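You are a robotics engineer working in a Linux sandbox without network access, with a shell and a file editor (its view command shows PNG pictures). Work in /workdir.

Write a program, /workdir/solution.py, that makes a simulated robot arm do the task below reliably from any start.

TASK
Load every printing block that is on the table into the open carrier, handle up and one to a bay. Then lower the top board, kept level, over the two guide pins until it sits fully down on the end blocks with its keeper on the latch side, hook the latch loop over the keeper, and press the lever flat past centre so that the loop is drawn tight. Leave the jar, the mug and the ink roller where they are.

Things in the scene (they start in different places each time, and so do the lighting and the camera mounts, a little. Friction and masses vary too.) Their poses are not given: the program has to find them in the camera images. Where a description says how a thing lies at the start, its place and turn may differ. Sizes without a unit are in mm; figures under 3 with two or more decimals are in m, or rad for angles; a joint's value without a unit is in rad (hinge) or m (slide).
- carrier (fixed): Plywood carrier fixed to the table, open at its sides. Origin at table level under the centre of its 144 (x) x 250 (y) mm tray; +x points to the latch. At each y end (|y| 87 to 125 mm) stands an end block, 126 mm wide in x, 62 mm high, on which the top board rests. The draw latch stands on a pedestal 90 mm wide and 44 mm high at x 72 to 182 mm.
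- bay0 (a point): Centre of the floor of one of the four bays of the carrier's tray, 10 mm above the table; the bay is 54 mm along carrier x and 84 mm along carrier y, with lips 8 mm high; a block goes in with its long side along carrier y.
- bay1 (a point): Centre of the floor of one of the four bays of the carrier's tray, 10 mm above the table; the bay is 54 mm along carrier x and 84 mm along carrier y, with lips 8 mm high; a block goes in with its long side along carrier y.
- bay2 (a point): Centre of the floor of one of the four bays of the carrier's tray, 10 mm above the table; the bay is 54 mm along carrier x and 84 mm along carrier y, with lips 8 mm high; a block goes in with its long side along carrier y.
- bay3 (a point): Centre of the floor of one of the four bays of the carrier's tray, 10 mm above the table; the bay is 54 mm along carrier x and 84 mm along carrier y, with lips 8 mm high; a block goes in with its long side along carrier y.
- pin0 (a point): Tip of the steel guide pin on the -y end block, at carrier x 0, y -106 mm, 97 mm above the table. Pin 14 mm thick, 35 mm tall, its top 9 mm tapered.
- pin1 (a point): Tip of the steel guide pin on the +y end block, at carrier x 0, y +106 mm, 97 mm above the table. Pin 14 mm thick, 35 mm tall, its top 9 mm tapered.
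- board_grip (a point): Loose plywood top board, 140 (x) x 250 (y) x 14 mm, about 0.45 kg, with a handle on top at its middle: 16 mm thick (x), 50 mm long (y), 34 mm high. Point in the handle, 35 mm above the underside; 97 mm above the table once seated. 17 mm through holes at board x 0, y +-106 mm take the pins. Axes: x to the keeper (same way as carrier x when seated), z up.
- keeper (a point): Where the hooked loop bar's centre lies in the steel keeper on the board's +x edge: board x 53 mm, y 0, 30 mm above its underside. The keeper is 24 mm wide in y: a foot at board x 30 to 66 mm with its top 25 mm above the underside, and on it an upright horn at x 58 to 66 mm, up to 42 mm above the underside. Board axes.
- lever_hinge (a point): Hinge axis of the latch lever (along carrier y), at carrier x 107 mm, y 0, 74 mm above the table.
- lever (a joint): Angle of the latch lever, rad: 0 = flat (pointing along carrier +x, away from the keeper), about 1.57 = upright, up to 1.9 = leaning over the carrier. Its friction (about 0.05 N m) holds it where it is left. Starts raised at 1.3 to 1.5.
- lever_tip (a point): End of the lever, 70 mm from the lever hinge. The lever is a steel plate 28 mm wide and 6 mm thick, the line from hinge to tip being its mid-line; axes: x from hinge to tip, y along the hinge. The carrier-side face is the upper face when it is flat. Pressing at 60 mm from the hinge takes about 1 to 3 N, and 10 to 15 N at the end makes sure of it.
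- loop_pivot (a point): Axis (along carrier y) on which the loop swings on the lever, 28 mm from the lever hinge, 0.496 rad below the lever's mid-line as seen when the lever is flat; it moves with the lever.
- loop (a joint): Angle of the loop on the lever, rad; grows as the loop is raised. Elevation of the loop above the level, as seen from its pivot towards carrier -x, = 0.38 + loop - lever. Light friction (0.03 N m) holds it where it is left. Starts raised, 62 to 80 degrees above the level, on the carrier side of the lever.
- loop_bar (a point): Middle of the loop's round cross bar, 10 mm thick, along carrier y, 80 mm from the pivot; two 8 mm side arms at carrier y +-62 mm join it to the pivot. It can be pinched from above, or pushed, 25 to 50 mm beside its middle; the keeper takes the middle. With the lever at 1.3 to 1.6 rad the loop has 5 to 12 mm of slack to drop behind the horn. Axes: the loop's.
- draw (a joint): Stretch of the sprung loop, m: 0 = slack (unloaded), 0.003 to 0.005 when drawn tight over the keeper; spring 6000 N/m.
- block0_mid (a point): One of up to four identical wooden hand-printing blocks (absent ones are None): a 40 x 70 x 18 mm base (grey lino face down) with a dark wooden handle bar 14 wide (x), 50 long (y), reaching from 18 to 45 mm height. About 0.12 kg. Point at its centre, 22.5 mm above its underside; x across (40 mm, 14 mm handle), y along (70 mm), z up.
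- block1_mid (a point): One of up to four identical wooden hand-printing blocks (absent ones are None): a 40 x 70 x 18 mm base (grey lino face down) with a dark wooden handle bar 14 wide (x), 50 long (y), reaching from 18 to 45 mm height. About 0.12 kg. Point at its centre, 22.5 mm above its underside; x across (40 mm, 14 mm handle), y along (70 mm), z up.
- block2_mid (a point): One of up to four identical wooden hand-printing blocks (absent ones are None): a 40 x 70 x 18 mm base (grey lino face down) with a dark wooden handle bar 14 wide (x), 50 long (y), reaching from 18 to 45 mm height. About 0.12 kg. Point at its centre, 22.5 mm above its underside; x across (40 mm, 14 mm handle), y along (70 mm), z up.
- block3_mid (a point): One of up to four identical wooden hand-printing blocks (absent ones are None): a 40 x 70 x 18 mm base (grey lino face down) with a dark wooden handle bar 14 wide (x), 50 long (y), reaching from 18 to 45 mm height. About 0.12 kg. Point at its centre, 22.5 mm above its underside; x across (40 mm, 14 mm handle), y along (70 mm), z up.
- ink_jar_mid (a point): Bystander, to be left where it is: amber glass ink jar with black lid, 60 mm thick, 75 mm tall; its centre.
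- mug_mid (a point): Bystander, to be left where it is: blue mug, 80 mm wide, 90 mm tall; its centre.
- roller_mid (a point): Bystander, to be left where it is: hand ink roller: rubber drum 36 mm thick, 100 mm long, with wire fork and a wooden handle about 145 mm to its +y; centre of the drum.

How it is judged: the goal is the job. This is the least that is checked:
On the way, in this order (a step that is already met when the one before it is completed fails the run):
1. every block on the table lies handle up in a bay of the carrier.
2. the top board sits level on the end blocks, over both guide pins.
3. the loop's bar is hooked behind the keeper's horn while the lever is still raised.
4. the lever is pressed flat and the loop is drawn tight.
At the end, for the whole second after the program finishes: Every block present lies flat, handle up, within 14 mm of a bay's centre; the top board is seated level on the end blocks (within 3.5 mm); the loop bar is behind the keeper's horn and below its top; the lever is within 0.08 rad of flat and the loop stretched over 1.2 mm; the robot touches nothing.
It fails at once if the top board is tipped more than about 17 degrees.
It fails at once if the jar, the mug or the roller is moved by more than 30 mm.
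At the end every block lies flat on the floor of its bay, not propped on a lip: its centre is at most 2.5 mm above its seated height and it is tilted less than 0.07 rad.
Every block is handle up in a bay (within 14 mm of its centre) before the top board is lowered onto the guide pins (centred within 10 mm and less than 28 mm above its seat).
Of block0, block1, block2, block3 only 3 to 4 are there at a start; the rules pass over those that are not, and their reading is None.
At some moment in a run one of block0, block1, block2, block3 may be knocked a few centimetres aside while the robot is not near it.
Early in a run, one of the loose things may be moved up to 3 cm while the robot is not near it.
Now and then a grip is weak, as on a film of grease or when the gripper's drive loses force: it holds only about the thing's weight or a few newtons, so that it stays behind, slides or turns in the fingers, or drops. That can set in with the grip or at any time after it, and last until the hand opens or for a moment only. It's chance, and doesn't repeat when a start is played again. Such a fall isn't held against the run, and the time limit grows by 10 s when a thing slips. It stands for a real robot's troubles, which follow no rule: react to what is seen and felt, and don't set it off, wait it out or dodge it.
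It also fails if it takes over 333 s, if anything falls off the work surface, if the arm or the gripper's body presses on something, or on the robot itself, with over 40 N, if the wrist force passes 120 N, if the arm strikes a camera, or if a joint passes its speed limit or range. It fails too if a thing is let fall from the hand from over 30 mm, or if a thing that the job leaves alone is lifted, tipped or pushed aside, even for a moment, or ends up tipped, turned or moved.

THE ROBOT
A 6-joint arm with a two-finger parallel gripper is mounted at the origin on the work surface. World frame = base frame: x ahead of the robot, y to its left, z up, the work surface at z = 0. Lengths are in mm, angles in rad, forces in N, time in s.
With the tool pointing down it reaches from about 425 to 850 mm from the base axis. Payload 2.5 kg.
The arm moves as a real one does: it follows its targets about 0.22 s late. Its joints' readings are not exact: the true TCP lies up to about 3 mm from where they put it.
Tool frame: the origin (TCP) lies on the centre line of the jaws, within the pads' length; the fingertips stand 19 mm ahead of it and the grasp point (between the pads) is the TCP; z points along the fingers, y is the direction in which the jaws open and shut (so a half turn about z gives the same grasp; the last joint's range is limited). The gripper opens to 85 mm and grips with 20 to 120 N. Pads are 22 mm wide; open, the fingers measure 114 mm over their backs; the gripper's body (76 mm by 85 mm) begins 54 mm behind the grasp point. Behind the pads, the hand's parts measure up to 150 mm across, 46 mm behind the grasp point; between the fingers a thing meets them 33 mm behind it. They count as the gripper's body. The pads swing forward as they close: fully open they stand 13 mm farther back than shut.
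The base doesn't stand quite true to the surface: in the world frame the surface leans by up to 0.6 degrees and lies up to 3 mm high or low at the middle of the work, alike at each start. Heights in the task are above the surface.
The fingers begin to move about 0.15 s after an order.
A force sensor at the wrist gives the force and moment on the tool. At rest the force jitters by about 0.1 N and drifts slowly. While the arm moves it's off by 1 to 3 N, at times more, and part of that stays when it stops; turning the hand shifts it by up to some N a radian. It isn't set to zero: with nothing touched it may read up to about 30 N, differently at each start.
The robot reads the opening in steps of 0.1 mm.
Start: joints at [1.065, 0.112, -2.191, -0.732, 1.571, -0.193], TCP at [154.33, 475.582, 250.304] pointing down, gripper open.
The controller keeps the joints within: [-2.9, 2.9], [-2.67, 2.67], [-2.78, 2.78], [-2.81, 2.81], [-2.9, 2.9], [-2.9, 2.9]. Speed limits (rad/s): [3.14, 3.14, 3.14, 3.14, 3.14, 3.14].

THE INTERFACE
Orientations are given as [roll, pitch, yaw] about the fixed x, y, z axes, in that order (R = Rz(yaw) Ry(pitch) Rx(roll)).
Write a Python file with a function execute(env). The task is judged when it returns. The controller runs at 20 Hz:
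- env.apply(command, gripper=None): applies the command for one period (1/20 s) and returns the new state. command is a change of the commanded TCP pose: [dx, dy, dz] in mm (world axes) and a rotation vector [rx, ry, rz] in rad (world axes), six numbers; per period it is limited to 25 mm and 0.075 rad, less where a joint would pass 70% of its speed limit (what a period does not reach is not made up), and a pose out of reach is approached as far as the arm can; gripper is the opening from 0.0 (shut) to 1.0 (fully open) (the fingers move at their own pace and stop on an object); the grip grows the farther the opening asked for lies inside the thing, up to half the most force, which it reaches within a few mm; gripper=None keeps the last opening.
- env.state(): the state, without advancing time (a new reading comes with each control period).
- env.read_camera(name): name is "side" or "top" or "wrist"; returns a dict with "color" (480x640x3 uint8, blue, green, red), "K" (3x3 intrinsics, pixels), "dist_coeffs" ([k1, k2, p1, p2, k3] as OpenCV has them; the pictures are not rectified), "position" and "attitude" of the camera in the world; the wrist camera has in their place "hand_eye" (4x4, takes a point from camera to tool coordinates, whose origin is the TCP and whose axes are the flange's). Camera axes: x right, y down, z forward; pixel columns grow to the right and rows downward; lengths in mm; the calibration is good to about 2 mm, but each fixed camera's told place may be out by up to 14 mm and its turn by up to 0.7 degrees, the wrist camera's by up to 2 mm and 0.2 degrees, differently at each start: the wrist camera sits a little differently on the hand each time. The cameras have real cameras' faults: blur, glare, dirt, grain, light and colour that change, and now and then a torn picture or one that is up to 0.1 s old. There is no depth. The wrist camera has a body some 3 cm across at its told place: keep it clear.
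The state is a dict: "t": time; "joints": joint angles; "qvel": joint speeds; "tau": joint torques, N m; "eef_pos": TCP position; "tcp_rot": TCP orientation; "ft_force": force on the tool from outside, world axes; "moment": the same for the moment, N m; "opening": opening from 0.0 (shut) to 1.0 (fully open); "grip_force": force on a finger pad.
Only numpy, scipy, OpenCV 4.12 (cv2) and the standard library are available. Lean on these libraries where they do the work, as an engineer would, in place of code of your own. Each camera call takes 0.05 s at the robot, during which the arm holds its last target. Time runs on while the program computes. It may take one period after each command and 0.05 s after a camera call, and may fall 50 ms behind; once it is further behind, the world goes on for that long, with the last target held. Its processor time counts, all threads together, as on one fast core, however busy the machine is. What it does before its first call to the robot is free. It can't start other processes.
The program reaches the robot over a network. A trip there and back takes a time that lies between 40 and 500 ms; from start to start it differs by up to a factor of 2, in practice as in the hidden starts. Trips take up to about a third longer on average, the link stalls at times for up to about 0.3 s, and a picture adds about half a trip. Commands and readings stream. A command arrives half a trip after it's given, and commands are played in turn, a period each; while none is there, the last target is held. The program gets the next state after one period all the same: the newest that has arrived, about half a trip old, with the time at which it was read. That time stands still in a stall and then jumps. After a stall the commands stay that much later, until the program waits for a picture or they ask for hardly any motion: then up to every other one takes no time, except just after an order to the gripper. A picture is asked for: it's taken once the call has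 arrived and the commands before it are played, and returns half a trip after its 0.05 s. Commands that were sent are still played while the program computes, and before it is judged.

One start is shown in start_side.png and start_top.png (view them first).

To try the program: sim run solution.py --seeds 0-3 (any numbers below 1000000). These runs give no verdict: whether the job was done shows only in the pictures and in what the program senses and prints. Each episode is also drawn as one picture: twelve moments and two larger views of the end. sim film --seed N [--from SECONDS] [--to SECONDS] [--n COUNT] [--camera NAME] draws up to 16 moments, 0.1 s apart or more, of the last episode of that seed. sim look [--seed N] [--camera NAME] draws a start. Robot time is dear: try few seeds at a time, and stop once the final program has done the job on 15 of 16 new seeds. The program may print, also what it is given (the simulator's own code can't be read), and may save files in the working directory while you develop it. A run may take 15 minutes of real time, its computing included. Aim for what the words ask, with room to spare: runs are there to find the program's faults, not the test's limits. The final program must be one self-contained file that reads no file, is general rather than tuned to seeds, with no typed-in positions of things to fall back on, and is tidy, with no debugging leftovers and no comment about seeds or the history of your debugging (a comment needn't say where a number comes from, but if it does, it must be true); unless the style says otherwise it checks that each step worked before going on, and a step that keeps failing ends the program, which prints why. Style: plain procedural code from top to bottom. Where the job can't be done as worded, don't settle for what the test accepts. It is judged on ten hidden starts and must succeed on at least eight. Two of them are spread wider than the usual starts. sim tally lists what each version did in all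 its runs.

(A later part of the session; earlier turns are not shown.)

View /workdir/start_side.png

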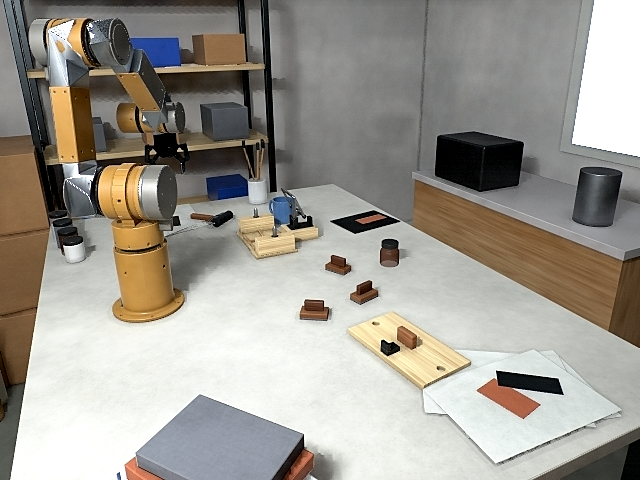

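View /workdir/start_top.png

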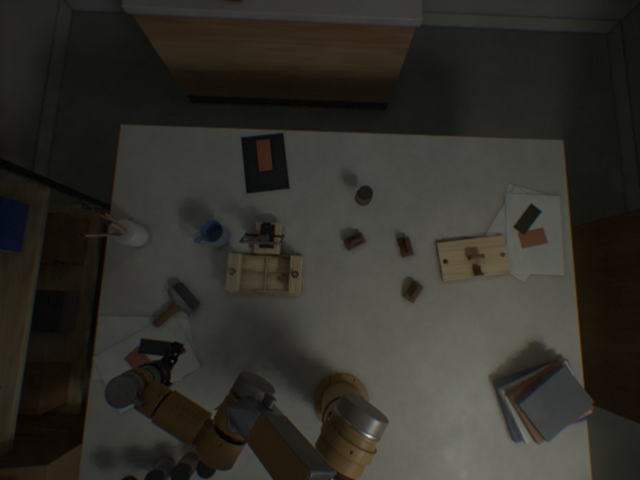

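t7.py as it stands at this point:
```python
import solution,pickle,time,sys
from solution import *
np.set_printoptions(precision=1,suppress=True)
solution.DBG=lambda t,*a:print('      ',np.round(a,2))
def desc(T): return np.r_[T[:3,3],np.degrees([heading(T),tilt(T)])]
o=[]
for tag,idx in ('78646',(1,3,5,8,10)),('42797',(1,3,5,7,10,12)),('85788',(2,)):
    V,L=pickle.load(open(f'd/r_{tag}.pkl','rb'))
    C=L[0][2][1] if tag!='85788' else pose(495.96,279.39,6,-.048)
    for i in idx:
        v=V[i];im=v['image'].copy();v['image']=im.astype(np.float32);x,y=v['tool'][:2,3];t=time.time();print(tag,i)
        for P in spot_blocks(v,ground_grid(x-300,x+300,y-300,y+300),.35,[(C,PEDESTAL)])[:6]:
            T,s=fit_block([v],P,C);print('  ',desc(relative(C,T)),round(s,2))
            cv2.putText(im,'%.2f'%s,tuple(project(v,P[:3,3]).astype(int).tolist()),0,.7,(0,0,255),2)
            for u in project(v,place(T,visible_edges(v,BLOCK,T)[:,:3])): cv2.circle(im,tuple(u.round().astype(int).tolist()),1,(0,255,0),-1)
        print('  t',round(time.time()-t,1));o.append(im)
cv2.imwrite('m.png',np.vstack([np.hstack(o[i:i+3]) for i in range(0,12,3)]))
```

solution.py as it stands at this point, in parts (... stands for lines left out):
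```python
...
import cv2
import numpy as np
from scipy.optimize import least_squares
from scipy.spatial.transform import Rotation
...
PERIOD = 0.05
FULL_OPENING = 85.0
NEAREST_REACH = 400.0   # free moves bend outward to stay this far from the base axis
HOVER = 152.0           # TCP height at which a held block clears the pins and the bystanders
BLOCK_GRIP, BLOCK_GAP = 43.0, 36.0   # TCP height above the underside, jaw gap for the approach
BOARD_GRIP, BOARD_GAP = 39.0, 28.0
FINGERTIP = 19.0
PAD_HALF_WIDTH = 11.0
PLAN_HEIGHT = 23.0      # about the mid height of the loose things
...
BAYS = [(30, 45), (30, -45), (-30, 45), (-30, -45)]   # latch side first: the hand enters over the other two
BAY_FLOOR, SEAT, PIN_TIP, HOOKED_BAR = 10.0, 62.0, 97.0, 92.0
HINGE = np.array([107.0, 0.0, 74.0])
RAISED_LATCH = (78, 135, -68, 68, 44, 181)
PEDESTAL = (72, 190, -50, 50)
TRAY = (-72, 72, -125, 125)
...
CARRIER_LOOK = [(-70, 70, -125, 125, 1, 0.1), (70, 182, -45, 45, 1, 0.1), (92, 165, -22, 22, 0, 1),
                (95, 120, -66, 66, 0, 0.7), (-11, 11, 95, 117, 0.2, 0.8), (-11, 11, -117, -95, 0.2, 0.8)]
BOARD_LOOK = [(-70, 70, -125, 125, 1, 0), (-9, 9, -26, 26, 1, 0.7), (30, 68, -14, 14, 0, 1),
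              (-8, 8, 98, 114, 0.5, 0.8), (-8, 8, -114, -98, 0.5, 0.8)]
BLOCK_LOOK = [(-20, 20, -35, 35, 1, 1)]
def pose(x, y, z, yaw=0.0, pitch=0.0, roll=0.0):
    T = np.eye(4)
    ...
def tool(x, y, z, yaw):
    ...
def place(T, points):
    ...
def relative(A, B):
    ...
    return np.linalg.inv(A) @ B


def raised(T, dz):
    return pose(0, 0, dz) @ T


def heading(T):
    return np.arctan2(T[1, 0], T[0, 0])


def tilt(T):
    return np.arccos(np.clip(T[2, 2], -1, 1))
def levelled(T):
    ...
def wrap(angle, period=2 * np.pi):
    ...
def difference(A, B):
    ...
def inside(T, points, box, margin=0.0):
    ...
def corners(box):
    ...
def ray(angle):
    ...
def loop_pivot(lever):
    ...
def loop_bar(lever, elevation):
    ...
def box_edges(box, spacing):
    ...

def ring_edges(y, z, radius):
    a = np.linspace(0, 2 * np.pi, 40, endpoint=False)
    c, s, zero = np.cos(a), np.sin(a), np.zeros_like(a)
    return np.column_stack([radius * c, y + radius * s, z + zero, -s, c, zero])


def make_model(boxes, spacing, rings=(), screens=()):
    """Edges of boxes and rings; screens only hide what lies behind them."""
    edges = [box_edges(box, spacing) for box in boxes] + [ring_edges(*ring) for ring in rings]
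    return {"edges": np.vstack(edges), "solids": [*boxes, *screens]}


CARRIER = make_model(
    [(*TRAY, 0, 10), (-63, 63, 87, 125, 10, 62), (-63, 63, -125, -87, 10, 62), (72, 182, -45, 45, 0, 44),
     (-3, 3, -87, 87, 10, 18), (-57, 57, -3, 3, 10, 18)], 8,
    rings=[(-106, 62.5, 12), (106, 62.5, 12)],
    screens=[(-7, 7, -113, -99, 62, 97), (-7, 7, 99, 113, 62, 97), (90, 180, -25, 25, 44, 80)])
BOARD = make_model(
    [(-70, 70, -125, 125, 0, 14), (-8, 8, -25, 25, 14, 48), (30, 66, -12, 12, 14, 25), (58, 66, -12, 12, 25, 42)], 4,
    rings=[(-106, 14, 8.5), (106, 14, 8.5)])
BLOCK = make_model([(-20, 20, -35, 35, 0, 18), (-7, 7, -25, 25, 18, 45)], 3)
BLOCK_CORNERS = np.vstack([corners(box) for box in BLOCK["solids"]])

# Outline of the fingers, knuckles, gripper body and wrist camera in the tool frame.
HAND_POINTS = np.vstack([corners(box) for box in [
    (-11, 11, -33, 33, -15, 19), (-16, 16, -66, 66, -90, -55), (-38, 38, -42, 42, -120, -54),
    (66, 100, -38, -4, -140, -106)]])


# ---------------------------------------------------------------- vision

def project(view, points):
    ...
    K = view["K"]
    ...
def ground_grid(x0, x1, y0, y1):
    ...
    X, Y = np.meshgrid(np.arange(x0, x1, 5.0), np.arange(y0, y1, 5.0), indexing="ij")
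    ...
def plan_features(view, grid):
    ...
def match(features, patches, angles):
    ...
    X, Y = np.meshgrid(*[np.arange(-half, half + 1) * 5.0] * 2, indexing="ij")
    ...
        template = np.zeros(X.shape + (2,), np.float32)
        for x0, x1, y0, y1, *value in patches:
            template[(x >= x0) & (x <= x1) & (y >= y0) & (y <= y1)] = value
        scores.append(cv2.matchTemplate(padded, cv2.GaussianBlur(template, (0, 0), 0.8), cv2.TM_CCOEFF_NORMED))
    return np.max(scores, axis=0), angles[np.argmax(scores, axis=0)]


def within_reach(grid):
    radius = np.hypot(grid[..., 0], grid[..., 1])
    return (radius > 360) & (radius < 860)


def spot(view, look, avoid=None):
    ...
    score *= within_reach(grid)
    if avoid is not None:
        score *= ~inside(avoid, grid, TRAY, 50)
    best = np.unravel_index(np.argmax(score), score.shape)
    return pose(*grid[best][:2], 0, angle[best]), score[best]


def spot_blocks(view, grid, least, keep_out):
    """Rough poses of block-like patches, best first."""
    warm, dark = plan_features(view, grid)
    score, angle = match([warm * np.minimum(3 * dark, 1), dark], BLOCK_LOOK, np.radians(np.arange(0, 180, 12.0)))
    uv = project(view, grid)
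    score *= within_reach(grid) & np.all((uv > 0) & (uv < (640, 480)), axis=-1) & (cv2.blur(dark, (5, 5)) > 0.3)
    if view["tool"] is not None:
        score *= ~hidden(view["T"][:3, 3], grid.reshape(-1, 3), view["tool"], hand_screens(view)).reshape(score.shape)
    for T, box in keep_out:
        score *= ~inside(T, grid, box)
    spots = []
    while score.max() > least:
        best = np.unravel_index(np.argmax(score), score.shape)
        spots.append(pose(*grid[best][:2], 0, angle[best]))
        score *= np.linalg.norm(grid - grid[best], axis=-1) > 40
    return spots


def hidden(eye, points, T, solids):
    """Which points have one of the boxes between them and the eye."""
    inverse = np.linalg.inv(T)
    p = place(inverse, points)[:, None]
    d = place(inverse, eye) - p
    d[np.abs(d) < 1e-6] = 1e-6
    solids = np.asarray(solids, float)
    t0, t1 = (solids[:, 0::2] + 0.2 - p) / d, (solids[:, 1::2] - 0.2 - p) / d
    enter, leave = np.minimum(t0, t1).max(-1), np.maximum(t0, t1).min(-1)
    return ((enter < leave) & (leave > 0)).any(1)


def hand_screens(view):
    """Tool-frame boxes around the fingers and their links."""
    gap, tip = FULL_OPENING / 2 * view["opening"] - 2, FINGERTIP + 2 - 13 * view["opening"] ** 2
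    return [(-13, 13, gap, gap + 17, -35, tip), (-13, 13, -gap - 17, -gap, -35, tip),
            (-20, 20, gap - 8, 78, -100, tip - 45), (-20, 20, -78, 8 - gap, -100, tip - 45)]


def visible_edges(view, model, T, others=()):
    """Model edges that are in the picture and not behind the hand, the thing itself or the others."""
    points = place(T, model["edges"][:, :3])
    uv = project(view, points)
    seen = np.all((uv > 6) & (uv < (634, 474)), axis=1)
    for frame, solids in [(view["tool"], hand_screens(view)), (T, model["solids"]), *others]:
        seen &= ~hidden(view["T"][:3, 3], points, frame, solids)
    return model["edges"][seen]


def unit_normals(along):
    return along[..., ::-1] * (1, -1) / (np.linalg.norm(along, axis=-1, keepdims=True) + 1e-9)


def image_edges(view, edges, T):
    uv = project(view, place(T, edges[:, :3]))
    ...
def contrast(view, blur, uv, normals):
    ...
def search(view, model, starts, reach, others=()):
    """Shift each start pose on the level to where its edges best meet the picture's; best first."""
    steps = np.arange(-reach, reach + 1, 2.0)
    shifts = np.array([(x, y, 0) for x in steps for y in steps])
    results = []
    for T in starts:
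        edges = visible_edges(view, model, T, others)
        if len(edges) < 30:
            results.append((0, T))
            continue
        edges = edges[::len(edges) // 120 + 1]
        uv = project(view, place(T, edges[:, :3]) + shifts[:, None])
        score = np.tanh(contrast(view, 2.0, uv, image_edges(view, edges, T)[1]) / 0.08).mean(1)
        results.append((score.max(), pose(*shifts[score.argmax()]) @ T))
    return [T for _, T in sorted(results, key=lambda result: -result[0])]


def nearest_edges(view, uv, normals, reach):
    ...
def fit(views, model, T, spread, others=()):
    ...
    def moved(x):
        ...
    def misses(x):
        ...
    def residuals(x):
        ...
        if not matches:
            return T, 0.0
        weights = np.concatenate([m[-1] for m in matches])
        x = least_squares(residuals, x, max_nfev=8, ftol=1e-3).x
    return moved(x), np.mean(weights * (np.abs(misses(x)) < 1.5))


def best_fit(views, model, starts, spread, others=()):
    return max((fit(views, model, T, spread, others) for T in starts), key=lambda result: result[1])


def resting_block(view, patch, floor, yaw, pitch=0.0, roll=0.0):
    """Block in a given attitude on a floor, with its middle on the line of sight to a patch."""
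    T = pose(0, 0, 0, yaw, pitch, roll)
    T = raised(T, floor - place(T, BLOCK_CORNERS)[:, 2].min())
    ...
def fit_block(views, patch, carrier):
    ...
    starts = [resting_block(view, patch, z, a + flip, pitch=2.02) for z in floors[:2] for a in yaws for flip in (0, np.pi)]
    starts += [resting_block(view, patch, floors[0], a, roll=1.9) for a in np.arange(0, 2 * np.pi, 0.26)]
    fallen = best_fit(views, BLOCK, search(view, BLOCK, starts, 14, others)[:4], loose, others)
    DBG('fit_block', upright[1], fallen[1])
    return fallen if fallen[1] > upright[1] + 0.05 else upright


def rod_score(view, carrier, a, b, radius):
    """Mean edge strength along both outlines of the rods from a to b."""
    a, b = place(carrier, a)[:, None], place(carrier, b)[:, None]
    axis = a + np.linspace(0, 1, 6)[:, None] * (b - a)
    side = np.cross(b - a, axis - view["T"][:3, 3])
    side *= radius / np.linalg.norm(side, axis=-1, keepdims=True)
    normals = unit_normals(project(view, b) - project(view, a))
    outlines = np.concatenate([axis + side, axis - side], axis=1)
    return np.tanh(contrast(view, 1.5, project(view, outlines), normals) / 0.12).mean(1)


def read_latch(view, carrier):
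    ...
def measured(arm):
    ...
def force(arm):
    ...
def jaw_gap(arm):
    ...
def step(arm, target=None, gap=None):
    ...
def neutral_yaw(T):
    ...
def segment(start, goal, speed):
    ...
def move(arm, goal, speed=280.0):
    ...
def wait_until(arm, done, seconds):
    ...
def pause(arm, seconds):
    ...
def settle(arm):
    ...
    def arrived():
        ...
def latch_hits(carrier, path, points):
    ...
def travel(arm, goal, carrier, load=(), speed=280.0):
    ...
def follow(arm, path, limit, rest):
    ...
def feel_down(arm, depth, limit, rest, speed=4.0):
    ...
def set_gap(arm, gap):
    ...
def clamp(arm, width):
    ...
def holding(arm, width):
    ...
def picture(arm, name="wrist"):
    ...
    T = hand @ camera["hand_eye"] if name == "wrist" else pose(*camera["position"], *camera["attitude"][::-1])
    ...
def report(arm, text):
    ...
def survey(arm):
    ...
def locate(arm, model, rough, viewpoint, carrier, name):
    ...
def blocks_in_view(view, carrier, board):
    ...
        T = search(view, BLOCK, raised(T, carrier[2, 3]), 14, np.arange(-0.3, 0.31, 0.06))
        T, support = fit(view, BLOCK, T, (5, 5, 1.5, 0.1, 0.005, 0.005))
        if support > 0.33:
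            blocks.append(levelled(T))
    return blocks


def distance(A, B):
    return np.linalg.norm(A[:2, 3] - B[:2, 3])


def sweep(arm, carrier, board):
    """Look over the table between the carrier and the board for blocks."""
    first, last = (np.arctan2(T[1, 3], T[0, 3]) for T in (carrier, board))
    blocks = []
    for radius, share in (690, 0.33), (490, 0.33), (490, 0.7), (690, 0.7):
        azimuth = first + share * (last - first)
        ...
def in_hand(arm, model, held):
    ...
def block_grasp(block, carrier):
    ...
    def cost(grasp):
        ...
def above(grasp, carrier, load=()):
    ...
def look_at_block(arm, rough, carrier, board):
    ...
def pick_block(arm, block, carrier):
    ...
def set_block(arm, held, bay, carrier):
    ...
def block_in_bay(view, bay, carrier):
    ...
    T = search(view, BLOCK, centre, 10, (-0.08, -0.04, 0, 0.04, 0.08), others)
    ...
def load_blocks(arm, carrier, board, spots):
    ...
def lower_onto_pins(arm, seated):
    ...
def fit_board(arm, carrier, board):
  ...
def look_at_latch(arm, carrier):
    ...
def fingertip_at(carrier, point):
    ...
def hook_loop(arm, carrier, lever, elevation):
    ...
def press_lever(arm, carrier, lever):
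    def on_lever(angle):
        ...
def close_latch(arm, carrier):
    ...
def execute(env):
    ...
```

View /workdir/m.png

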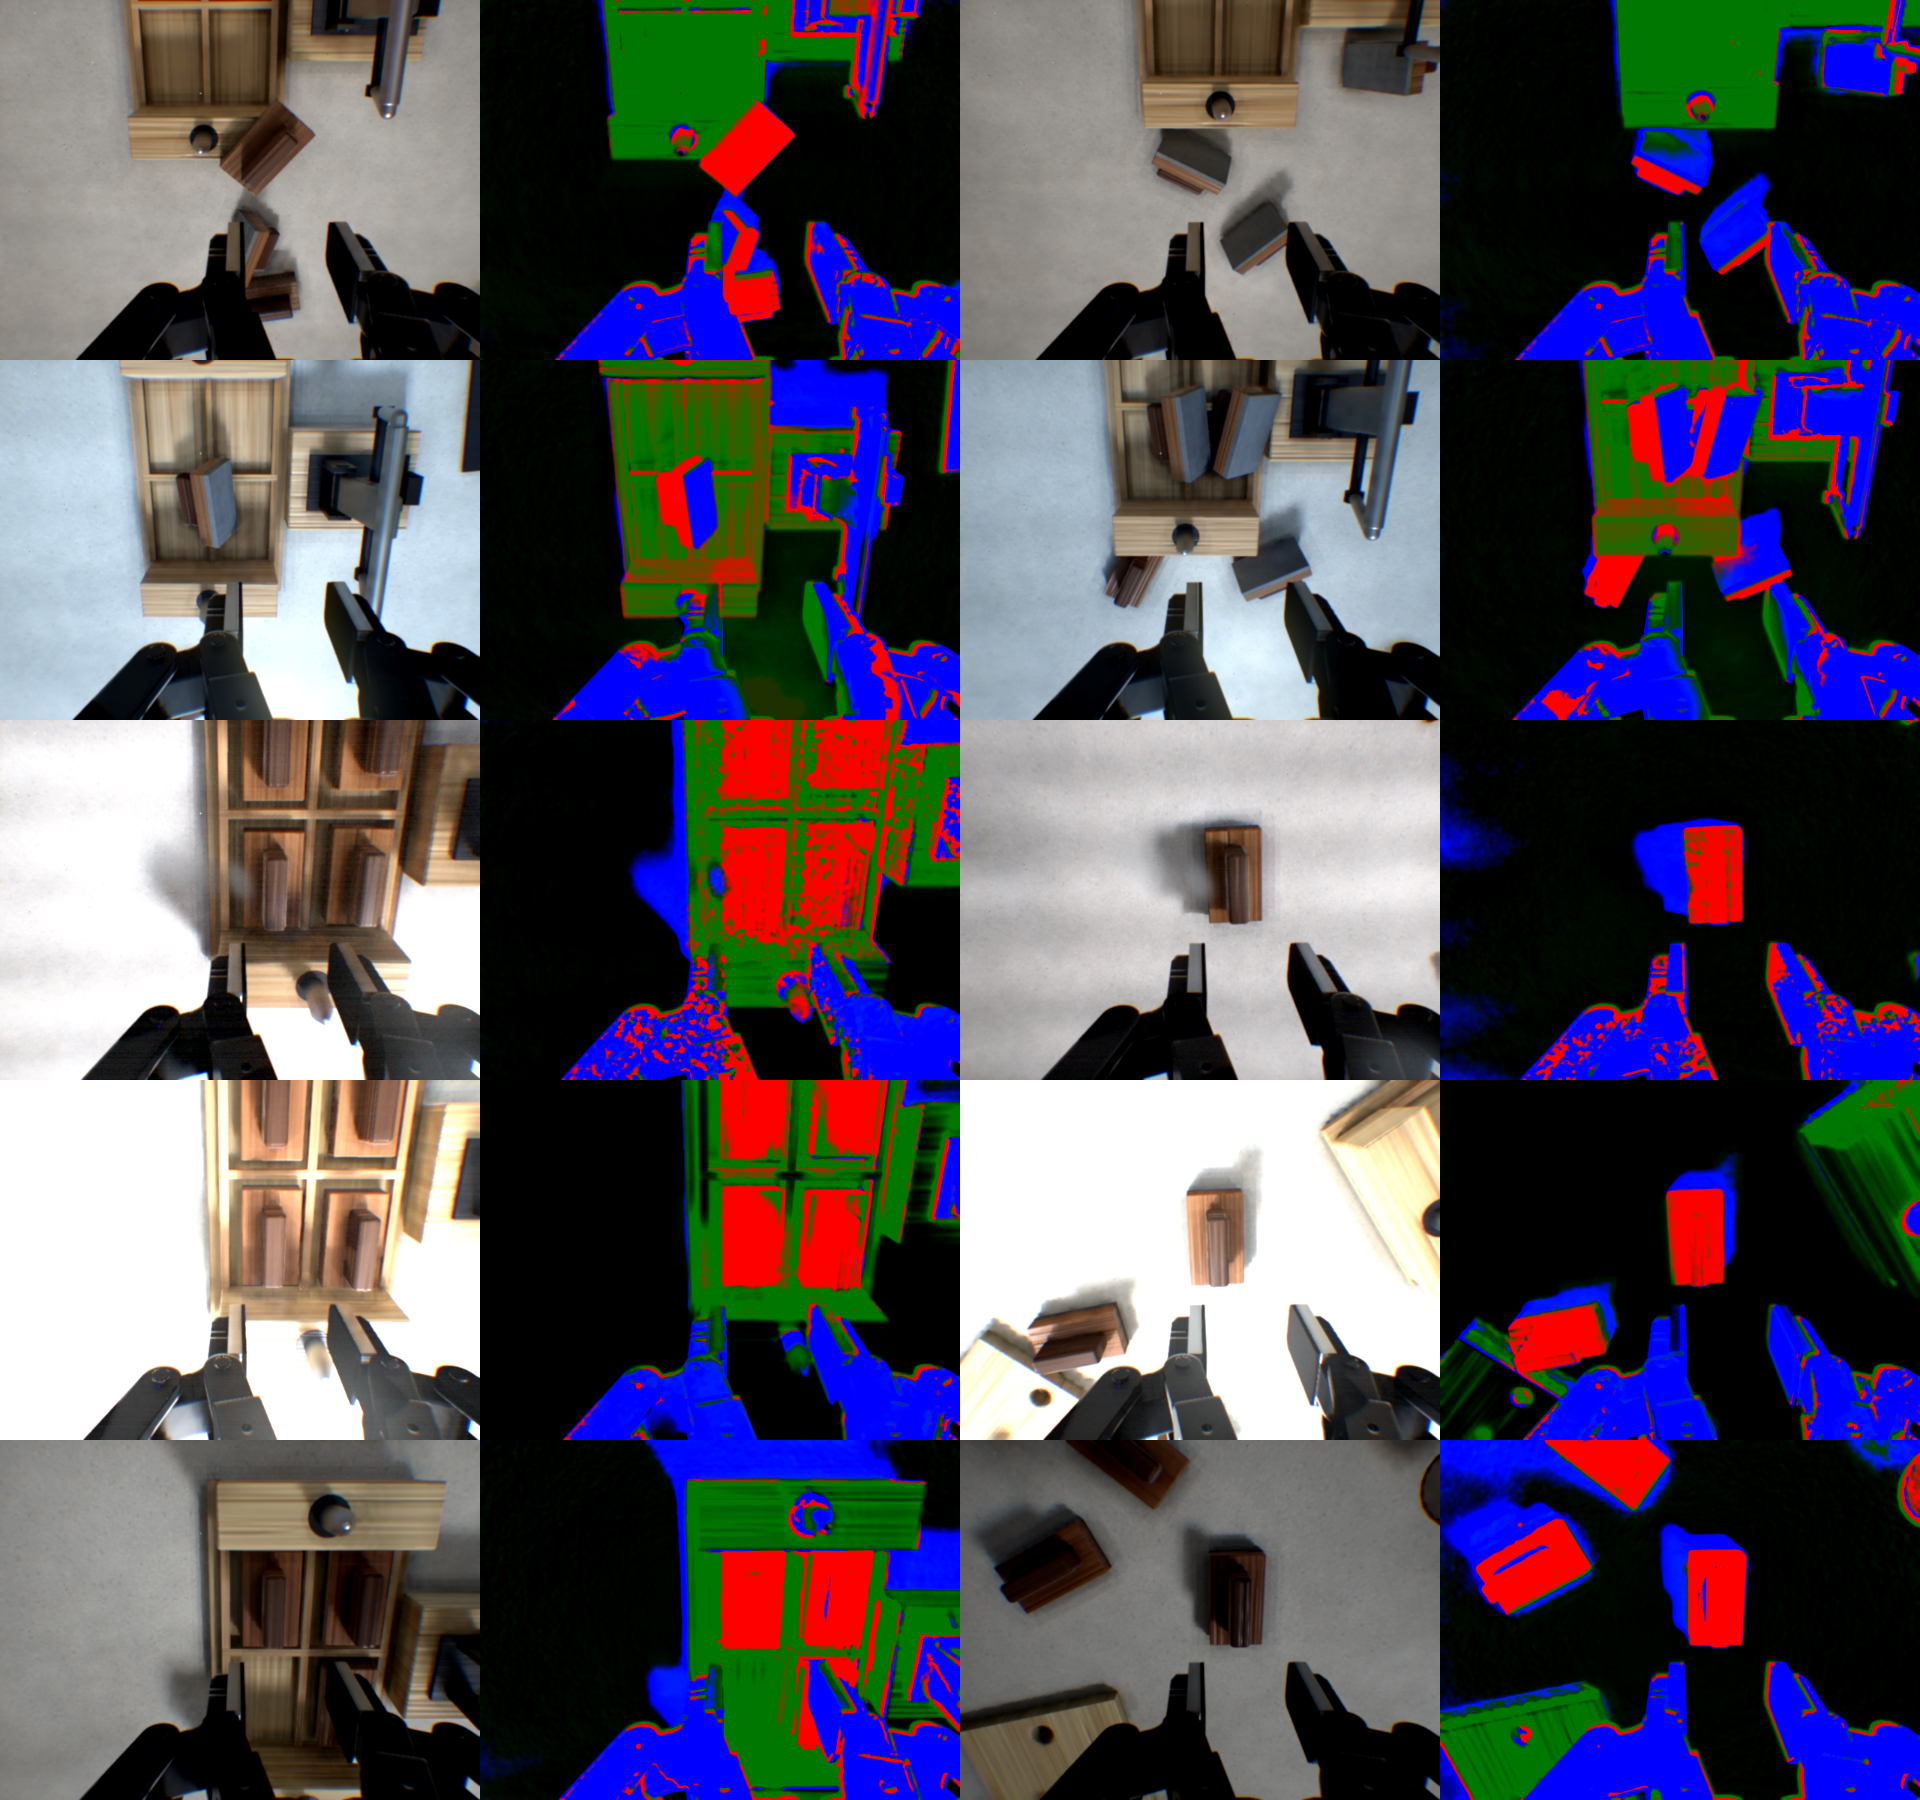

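```bash
cd /workdir; python3 - <<'E'
s=open('solution.py').read()
def between(a,b,new):
    global s
    i=s.index(a);j=s.index(b,i);s=s[:i]+new+s[j:]
between("def spot_blocks(","def hidden(",'''def peaks(score, grid, least, apart):
    """Grid indices of the highest scores, best first, no two closer than apart."""
    score, found = score.copy(), []
    while score.max() > least:
        found.append(np.unravel_index(np.argmax(score), score.shape))
        score *= np.linalg.norm(grid - grid[found[-1]], axis=-1) > apart
    return found


def spot_blocks(view, keep_out):
    """Rough poses of the blocks that show clearly in a top picture."""
    grid = ground_grid(200, 950, -750, 750)
    warm, dark = plan_features(view, grid)
    score, angle = match([warm * np.minimum(3 * dark, 1), dark], BLOCK_LOOK, np.radians(np.arange(0, 180, 12.0)))
    score *= open_ground(grid, keep_out) & (cv2.blur(dark, (5, 5)) > 0.3)
    return [pose(*grid[i][:2], 0, angle[i]) for i in peaks(score, grid, 0.82, 45)]


def colours(view):
    """Redness, warmth and brightness of each pixel on a log scale, with the table as white."""
    image = cv2.GaussianBlur(view["image"], (0, 0), 2.0)
    pixels = image[:300:4, ::4].reshape(-1, 3) + 1
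    pixels = pixels[pixels[:, 1] > 0.6 * np.median(pixels[:, 1])]
    warmth = (pixels[:, 2] - pixels[:, 0]) / pixels.sum(1)
    b, g, r = cv2.split(np.log(image / np.median(pixels[warmth <= np.percentile(warmth, 35)], axis=0) + 0.04))
    return r - g - 0.6 * (g - b), r - b, g


def sample(image, view, points):
    return cv2.remap(image, project(view, points).astype(np.float32), None, cv2.INTER_LINEAR)


def block_colours(view):
    """Per pixel, 0..1: how much it looks like a block's red wood, and like its grey lino."""
    if "wood" not in view:
        redness, warmth, brightness = colours(view)
        view["wood"] = np.clip((redness - max(view["plywood"], 0) - 0.04) / 0.1, 0, 1).astype(np.float32)
        view["lino"] = np.clip((0.3 - warmth) / 0.1, 0, 1) * np.clip(-brightness / 0.2, 0, 1) * (1 - view["wood"])
    return view["wood"], view["lino"]


''')
between("def visible_edges(","def unit_normals(",'''def in_sight(view, points, others):
    """Which points are in the picture and behind neither the hand nor the other things' (pose, boxes)."""
    uv = project(view, points)
    seen = np.all((uv > 6) & (uv < (634, 474)), axis=1)
    for frame, solids in [(view["tool"], hand_screens(view)), *others]:
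        seen &= ~hidden(view["T"][:3, 3], points, frame, solids)
    return seen


def visible_edges(view, model, T, others=()):
    return model["edges"][in_sight(view, place(T, model["edges"][:, :3]), [(T, model["solids"]), *others])]


def likeness(view, T, others=(), shifts=np.zeros((1, 3))):
    """How well the colours agree with a block at T, for each shift: wood and lino on it, no red wood around it."""
    wood, lino = block_colours(view)
    skin, halo, eye = place(T, BLOCK_SKIN), place(T, BLOCK_HALO), view["T"][:3, 3]
    itself = (T, BLOCK["solids"])
    facing = ~hidden(eye, skin, *itself)
    seen = facing & in_sight(view, skin, others)
    is_wood, is_lino = seen & (BLOCK_SKIN[:, 2] > 4), seen & (BLOCK_SKIN[:, 2] == 0)
    halo = halo[in_sight(view, halo, others) & ~hidden(eye, 2 * halo - eye, *itself)]
    if seen.sum() < 0.5 * facing.sum() or is_wood.sum() < 5 or len(halo) < 5:
        return np.zeros(len(shifts))
    score = sample(wood, view, skin[is_wood] + shifts[:, None]).mean(1)
    if is_lino.sum() >= 5:
        score = (score + sample(lino, view, skin[is_lino] + shifts[:, None]).mean(1)) / 2
    return score - 0.7 * sample(wood, view, halo + shifts[:, None]).mean(1)


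''')
s=s.replace('''        score = np.tanh(contrast(view, 2.0, uv, image_edges(view, edges, T)[1]) / 0.08).mean(1)
''','''        score = np.tanh(contrast(view, 2.0, uv, image_edges(view, edges, T)[1]) / 0.08).mean(1)
        if model is BLOCK:
            score += likeness(view, T, others, shifts)
''').replace("steps = np.arange(-reach, reach + 1, 2.0)","steps = np.linspace(-reach, reach, 2 * min(int(reach / 2), 20 if model is not BLOCK else 7) + 1)")
between("def best_fit(","def rod_score(",'''def best_block(views, starts, spread, others=()):
    """The start that fits best as a block, and its merit: edge support plus likeness, 0 if either is poor."""
    results = []
    for start in starts:
        T, support = fit(views, BLOCK, start, spread, others)
        alike = likeness(views[0], T, others)[0]
        results.append((T, (support + alike) * (support > 0.3 and alike > 0.4), support, alike))
    r = max(results, key=lambda result: result[1]); DBG('best_block', r[2], r[3])
    return r[:2]


def resting_block(view, patch, floor, yaw, pitch=0.0, roll=0.0):
    """Block in a given attitude on a floor, with its middle on the line of sight to a patch."""
    T = pose(0, 0, 0, yaw, pitch, roll)
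    T = raised(T, floor - place(T, BLOCK_CORNERS)[:, 2].min())
    middle, eye = place(T, (0, 0, 18)), view["T"][:3, 3]
    shift = eye + (patch - eye) * (middle[2] - eye[2]) / (patch[2] - eye[2]) - middle
    return pose(shift[0], shift[1], 0) @ T


def fit_block(views, patch, carrier, any_attitude):
    """Pose and merit of the block at a red patch of the first view."""
    view, others = views[0], [(carrier, CARRIER["solids"])]
    table, yaws = carrier[2, 3], np.radians(np.arange(0, 360, 12.0))
    starts = search(view, BLOCK, [resting_block(view, patch, table, a) for a in yaws[:15]], 14, others)
    standing = best_block(views, starts[:2], (5, 5, 1.5, 0.1, 0.005, 0.005), others)
    by_carrier = inside(carrier, patch, TRAY, 35)
    if not any_attitude or (standing[1] > 1.4 and not by_carrier):
        return standing
    floors = table + np.array([0, BAY_FLOOR + 3, SEAT] if by_carrier else [0])
    groups = [[resting_block(view, patch, z, a) for z in floors[1:] for a in yaws[:15]],
              [resting_block(view, patch, z, a, pitch=ON_SIDE) for z in floors[:2] for a in yaws],
              [resting_block(view, patch, table, a, roll=ON_END) for a in yaws]]
    starts = [T for group in groups for T in search(view, BLOCK, group, 21, others)[:3]]
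    fallen = best_block(views, starts, (5, 5, 5, 0.15, 0.15, 0.15), others)
    return fallen if fallen[1] > standing[1] + 0.05 else standing


def find_blocks(views, carrier, keep_out, any_attitude, around=None):
    """Poses of the blocks in the first wrist picture; with around, only those near that pose, nearest first."""
    view = views[0]
    x, y = view["tool"][:2, 3]
    grid = ground_grid(x - 320, x + 320, y - 320, y + 320)
    seen = in_sight(view, grid.reshape(-1, 3), ()).reshape(grid.shape[:2])
    wood = sample(block_colours(view)[0], view, grid) * (seen & open_ground(grid, keep_out))
    wood = cv2.GaussianBlur(cv2.blur(wood, (2, 2)) ** 3, (0, 0), 2.5)
    patches = [grid[i] for i in peaks(wood, grid, 0.06 if any_attitude else 0.25, 42)]
    if around is not None:
        patches = [p for p in patches if np.linalg.norm(p[:2] - around[:2, 3]) < 120]
    blocks = []
    for patch in patches[:5]:
        if all(not inside(T, patch, (-28, 28, -43, 43, -25, 60)) for T in blocks):
            T, merit = fit_block(views, patch, carrier, any_attitude)
            DBG('found', view, BLOCK, T, merit)
            if merit > 1.0 and all(distance(T, other) > 25 for other in blocks):
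                blocks.append(T)
    return blocks if around is None else sorted(blocks, key=lambda T: distance(T, around))


''')
between("def within_reach(","def peaks(",'''def open_ground(grid, keep_out):
    """Which grid points are within the arm's reach and outside the given (pose, box) areas."""
    radius = np.hypot(grid[..., 0], grid[..., 1])
    free = (radius > 350) & (radius < 860)
    for T, box in keep_out:
        free &= ~inside(T, grid, box)
    return free


def spot(view, look, keep_out=()):
    """Rough pose of the carrier or the board in a top picture, and how well it matched."""
    grid = ground_grid(200, 950, -750, 750)
    score, angle = match(plan_features(view, grid), look, np.radians(np.arange(-180, 180, 6.0)))
    best = np.unravel_index(np.argmax(score * open_ground(grid, keep_out)), score.shape)
    return pose(*grid[best][:2], 0, angle[best]), score[best]


''')
s=s.replace('''def make_model(''','''def box_faces(box, spacing):
    """Points spread over the six faces of a box."""
    lo, hi = np.reshape(box, (3, 2)).T.astype(float)
    ticks = [np.linspace(a, b, 2 * round((b - a) / spacing) + 1)[1::2] for a, b in zip(lo, hi)]
    faces = [np.meshgrid(*ticks[:k], [side], *ticks[k + 1:]) for k in range(3) for side in (lo[k], hi[k])]
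    return np.vstack([np.stack(face, -1).reshape(-1, 3) for face in faces])


def make_model(''')
s=s.replace('''for box in BLOCK["solids"]])
''','''for box in BLOCK["solids"]])
BLOCK_SKIN = np.vstack([box_faces(box, 8) for box in BLOCK["solids"]])
BLOCK_HALO = np.vstack([box_edges(box, 12)[:, :3] for box in [(-24, 24, -39, 39, -4, 22), (-11, 11, -29, 29, 22, 49)]])
ON_SIDE, ON_END = 2.02, 1.92   # tilt of a fallen block resting on its base's edge and its handle
''')
s=s.replace('''def distance(A, B):
    return np.linalg.norm(A[:2, 3] - B[:2, 3])


''','').replace('''def heading(T):''','''def distance(A, B):
    return np.linalg.norm(A[:2, 3] - B[:2, 3])


def heading(T):''')
open('solution.py','w').write(s)
E
cat > t7.py <<'E'
import solution,pickle,time,sys
from solution import *
np.set_printoptions(precision=1,suppress=True)
def desc(T): return np.r_[T[:3,3],np.degrees([heading(T),tilt(T)])]
bb=[]
def dbg(t,*a):
    if t=='best_block': bb.append('%.2f/%.2f'%a)
    else: print('  ',desc(relative(C,a[2])),round(a[3],2),bb);bb.clear()
solution.DBG=dbg
o=[]
for tag,idx,C,k in ('78646',(1,3,5,8,10),0,1),('42797',(1,3,5,7,10,12),0,1),('85788',(2,19,11),pose(495.96,279.39,6,-.048),2),('51302',(2,),pose(386.77,275.06,4.3,.162),2):
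    V,L=pickle.load(open(f'd/r_{tag}.pkl','rb'))
    if np.isscalar(C): C=L[0][2][1]
    v=dict(V[k],image=V[k]['image'].astype(np.float32))
    ply=np.median(sample(colours(v)[0],v,place(C,box_faces((-57,57,-80,80,10,18),8))[None]));print('ply',ply)
    for i in idx:
        v=V[i];im=v['image'].copy();v['image']=im.astype(np.float32);v['plywood']=ply;t=time.time();print(tag,i)
        for T in find_blocks([v],C,[(C,PEDESTAL)],True):
            for u in project(v,place(T,visible_edges(v,BLOCK,T)[:,:3])): cv2.circle(im,tuple(u.round().astype(int).tolist()),1,(0,255,0),-1)
        print('  t',round(time.time()-t,1));o.append(im)
cv2.imwrite('m.png',np.vstack([np.hstack(o[i:i+3]) for i in range(0,15,3)]))
E
python3 t7.py
```

View /workdir/m.png

```text
ply 0.01323062
78646 1
   [178.5 -70.3   0.2  -0.7   0. ] 0.0 ['0.48/0.00', '0.58/0.00']
  t 0.4
78646 3
   [ 112.  -346.1   -0.5  164.9    0. ] 1.3 ['0.55/0.75', '0.30/0.54']
   [  59.7 -290.2   -1.5   79.     0.2] 1.54 ['0.59/0.95']
   [ 295.3 -392.1   37.  -137.6  109.1] 1.03 ['0.33/0.51', '0.33/0.71']
   [  94.  -294.9   -0.1   83.9    0.1] 0.0 ['0.17/0.35', '0.11/0.50']
  t 1.8
78646 5
   [  23.1 -233.1   26.9  167.8  118.2] 1.57 ['0.18/0.42', '0.68/0.89']
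   [  73.7 -294.1   39.1 -150.3  104.9] 1.02 ['0.24/0.00', '0.40/0.61']
  t 1.1
78646 8
   [  49.5 -113.9   55.8  138.3    3.1] 1.5 ['0.46/0.81', '0.61/0.90']
   [  83.2 -125.2   36.9 -132.1  108.4] 1.2 ['0.13/0.37', '0.70/0.50']
   [  49.5 -113.9   55.8  138.3    3.2] 1.51 ['0.38/0.00', '0.61/0.90']
   [  42.3 -242.6   -0.1  161.3    0. ] 0.0 ['0.28/0.00', '0.73/0.00']
   [  75.6 -304.1    0.1    5.4    0. ] 0.0 ['0.48/0.00', '0.30/0.00']
  t 3.5
78646 10
   [ -20.7 -159.    23.8   61.2  117.7] 1.43 ['0.27/0.31', '0.75/0.68']
   [  37.3 -246.9   24.1  133.1  121.3] 1.45 ['0.04/0.10', '0.70/0.75']
   [ 151.1  -66.1   23.5 -177.2  112.8] 0.99 ['0.30/0.28', '0.45/0.54']
  t 1.6
ply 0.07173693
42797 1
   [ -34.7 -267.4   -0.1  121.2    0. ] 0.0 ['0.57/0.18', '0.58/0.12']
  t 0.5
42797 3
   [ 10.7 -20.6  36.6  16.5 124.8] 1.42 ['0.28/0.52', '0.54/0.88']
  t 0.9
42797 5
   [  32.9 -216.4   -1.3    4.1    0. ] 1.54 ['0.69/0.85']
   [ -83.8 -289.7    0.4  119.8    0.2] 1.17 ['0.48/0.69', '0.38/0.66']
   [ 260.2 -370.5    0.2  140.9    0. ] 0.0 ['0.08/0.00', '0.26/0.44']
  t 1.1
42797 7
   [  31.2 -220.1   -0.8    6.5    0.1] 1.57 ['0.84/0.73']
   [ -84.9 -291.4   -0.   122.1    0. ] 1.02 ['0.44/0.59', '0.34/0.50']
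   [  78.  -149.7   24.   116.5  117.5] 1.54 ['0.23/0.29', '0.76/0.78']
  t 1.2
42797 10
   [  31.2 -219.3   -0.8    7.7    0. ] 1.22 ['0.49/0.74', '0.37/0.50']
   [ -58.8 -165.2   -1.9  153.7    0.2] 1.32 ['0.55/0.78', '0.47/0.82']
   [  76.9 -148.2   26.6  116.3  117.8] 1.42 ['0.22/0.13', '0.70/0.71']
  t 2.0
42797 12
   [ -57.2 -163.8   -0.3  154.6    0. ] 1.63 ['0.79/0.84', '0.66/0.83']
   [  8.6 -23.5  32.8  15.5 121. ] 1.34 ['0.23/0.55', '0.65/0.69']
   [ 15.2 -16.6  25.3 167.1 136.3] 1.32 ['0.32/0.43', '0.56/0.75']
  t 2.7
ply 0.03305418
85788 2
  t 0.0
85788 19
   [-26.4 -48.9   0.6   0.2   0.1] 1.29 ['0.59/0.70', '0.57/0.60']
   [-27.8  38.6   1.1   0.8   0.1] 1.33 ['0.65/0.69', '0.75/0.63']
   [35.9 38.4 -0.3  0.4  0. ] 1.01 ['0.45/0.56', '0.46/0.52']
   [ 34.7 -44.6   1.5   0.1   0.1] 1.12 ['0.50/0.62', '0.53/0.58']
  t 3.6
85788 11
   [ -60.1 -410.    -0.6  151.1    0.1] 1.28 ['0.64/0.64', '0.34/0.59']
   [31.7 52.3 15.1  0.2  5.2] 1.09 ['0.42/0.54', '0.62/0.47']
   [  32.1  -45.4   15.9 -179.9    2.9] 1.3 ['0.38/0.51', '0.59/0.71']
   [ 131.7 -361.1   -0.5  108.6    0. ] 1.14 ['0.57/0.58', '0.45/0.67']
  t 2.7
ply -0.016015323
51302 2
   [ -68.9 -238.2    0.    38.7    0. ] 0.0 ['0.00/0.00', '0.00/0.00']
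   [71.2 -3.9 -0.4  0.7  0.1] 0.0 ['0.50/0.27', '0.33/0.24']
  t 1.2
```

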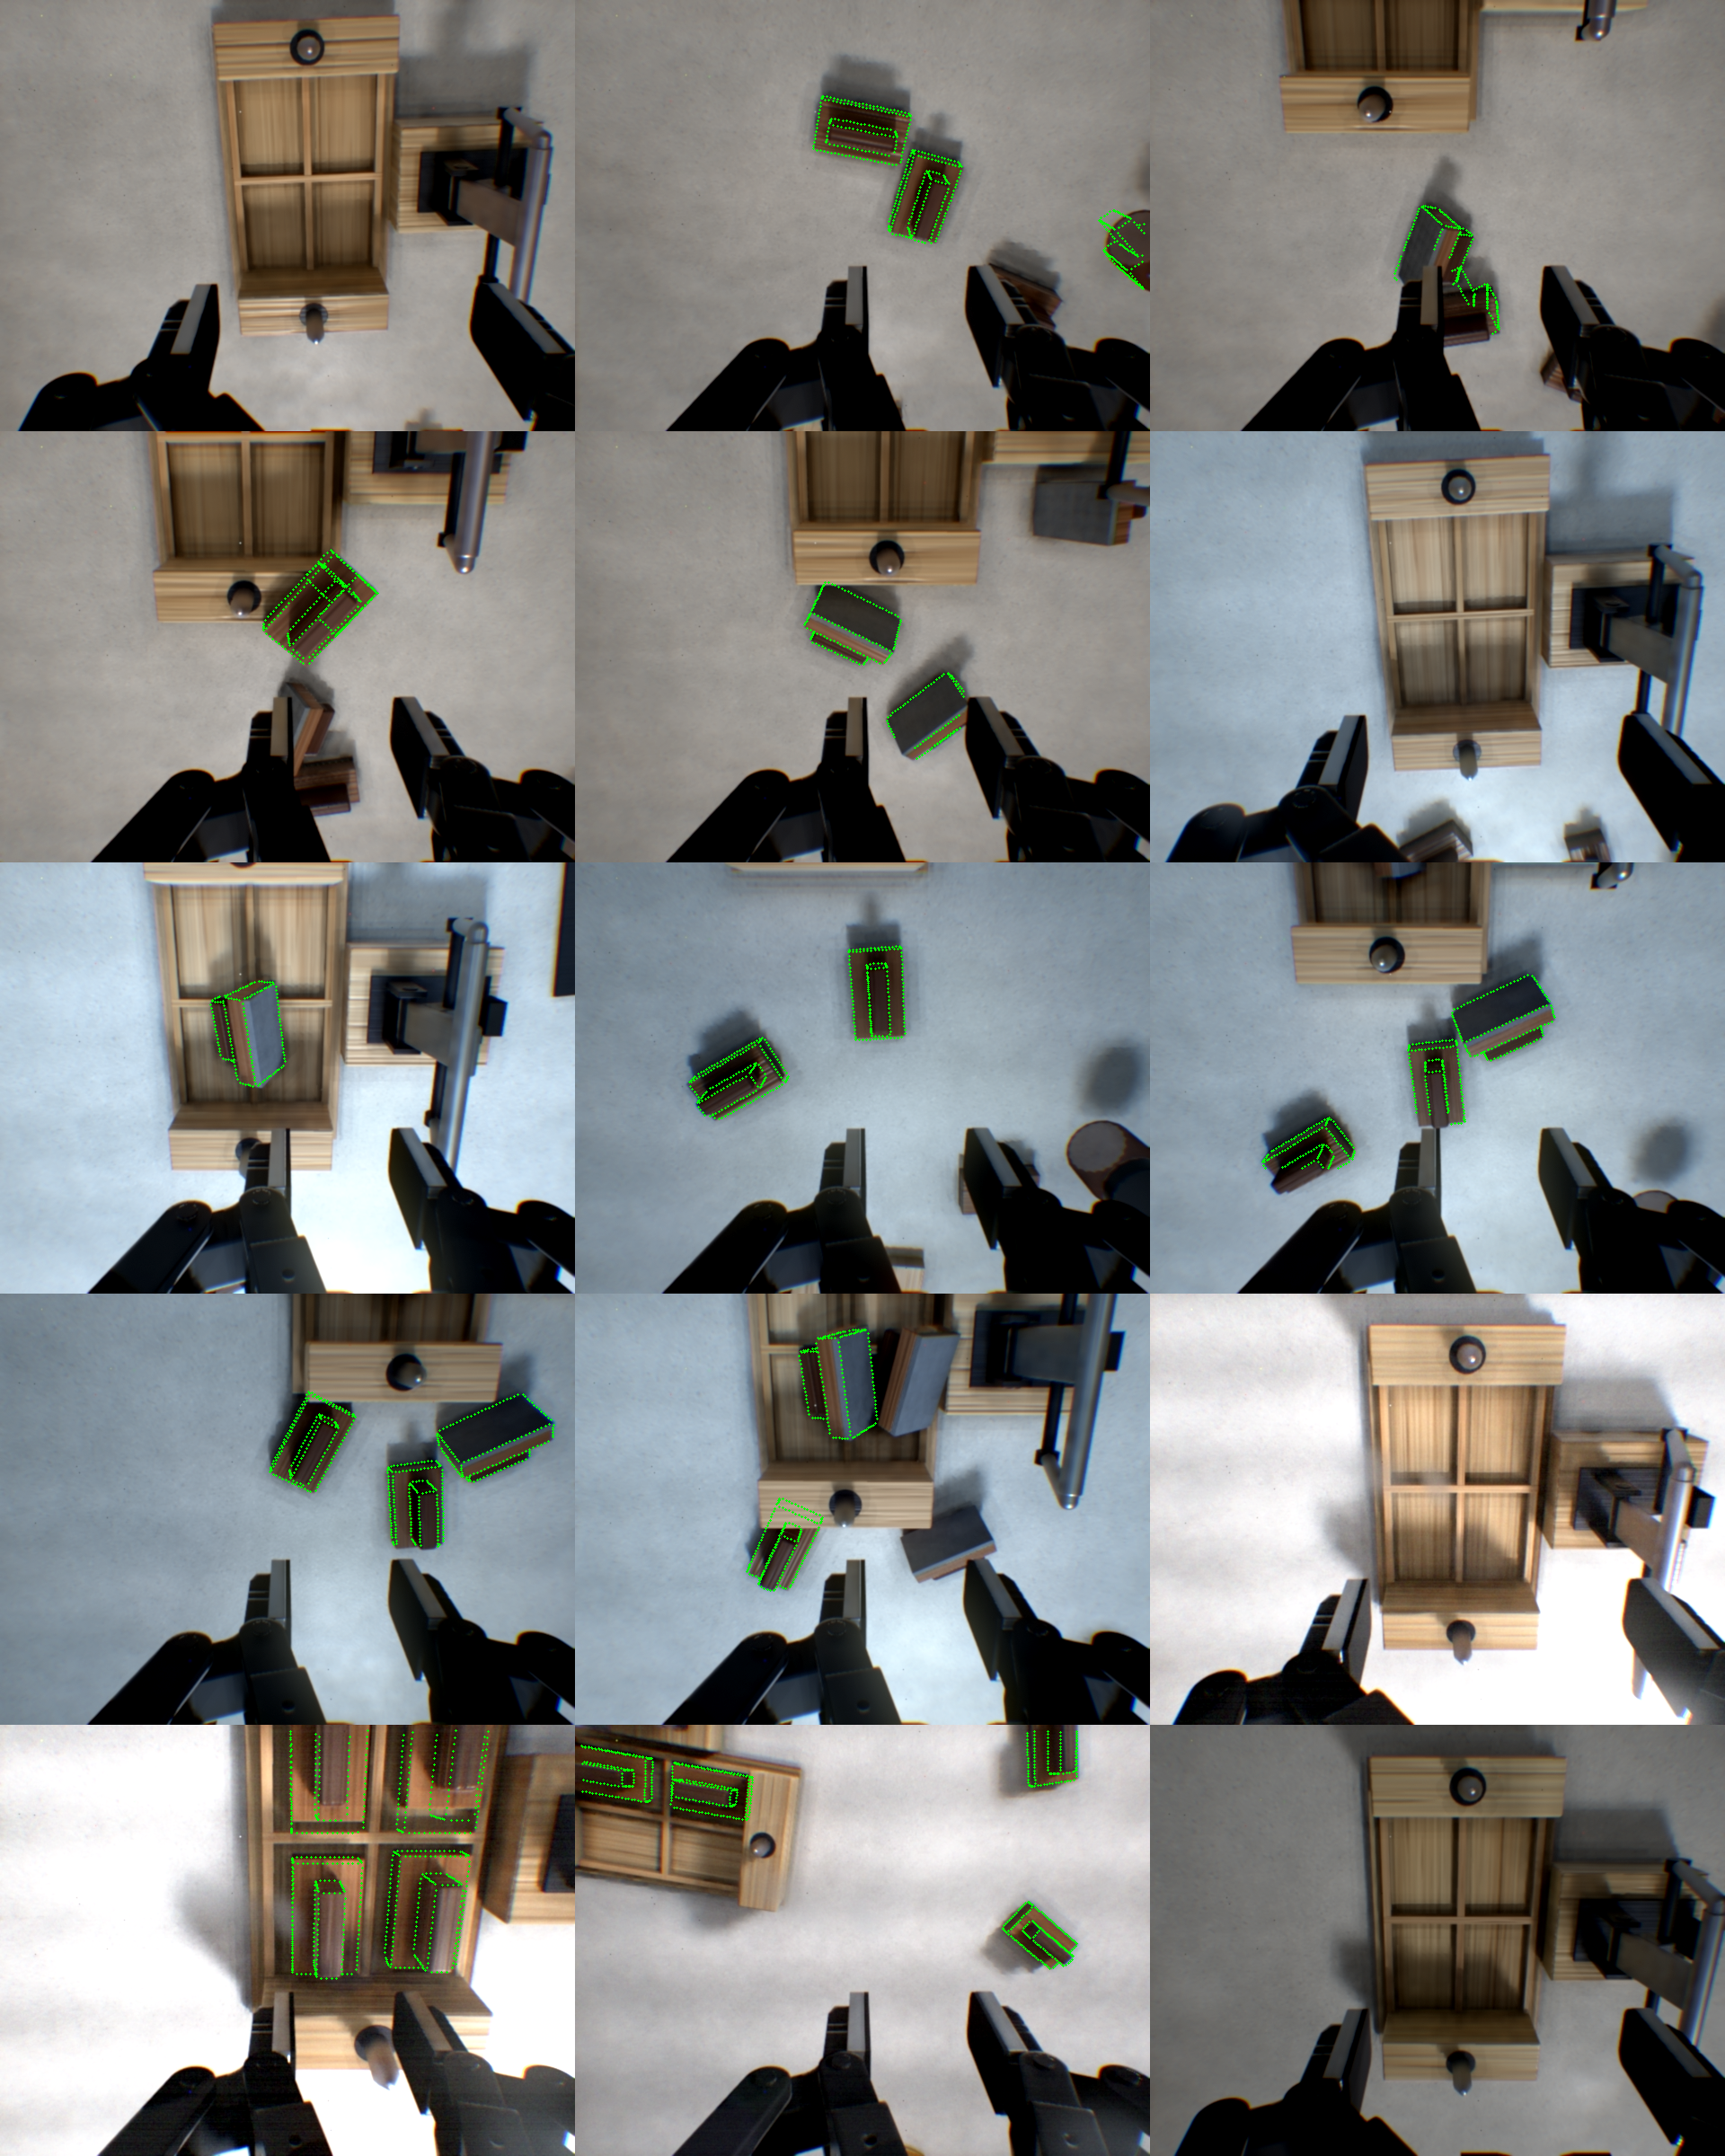

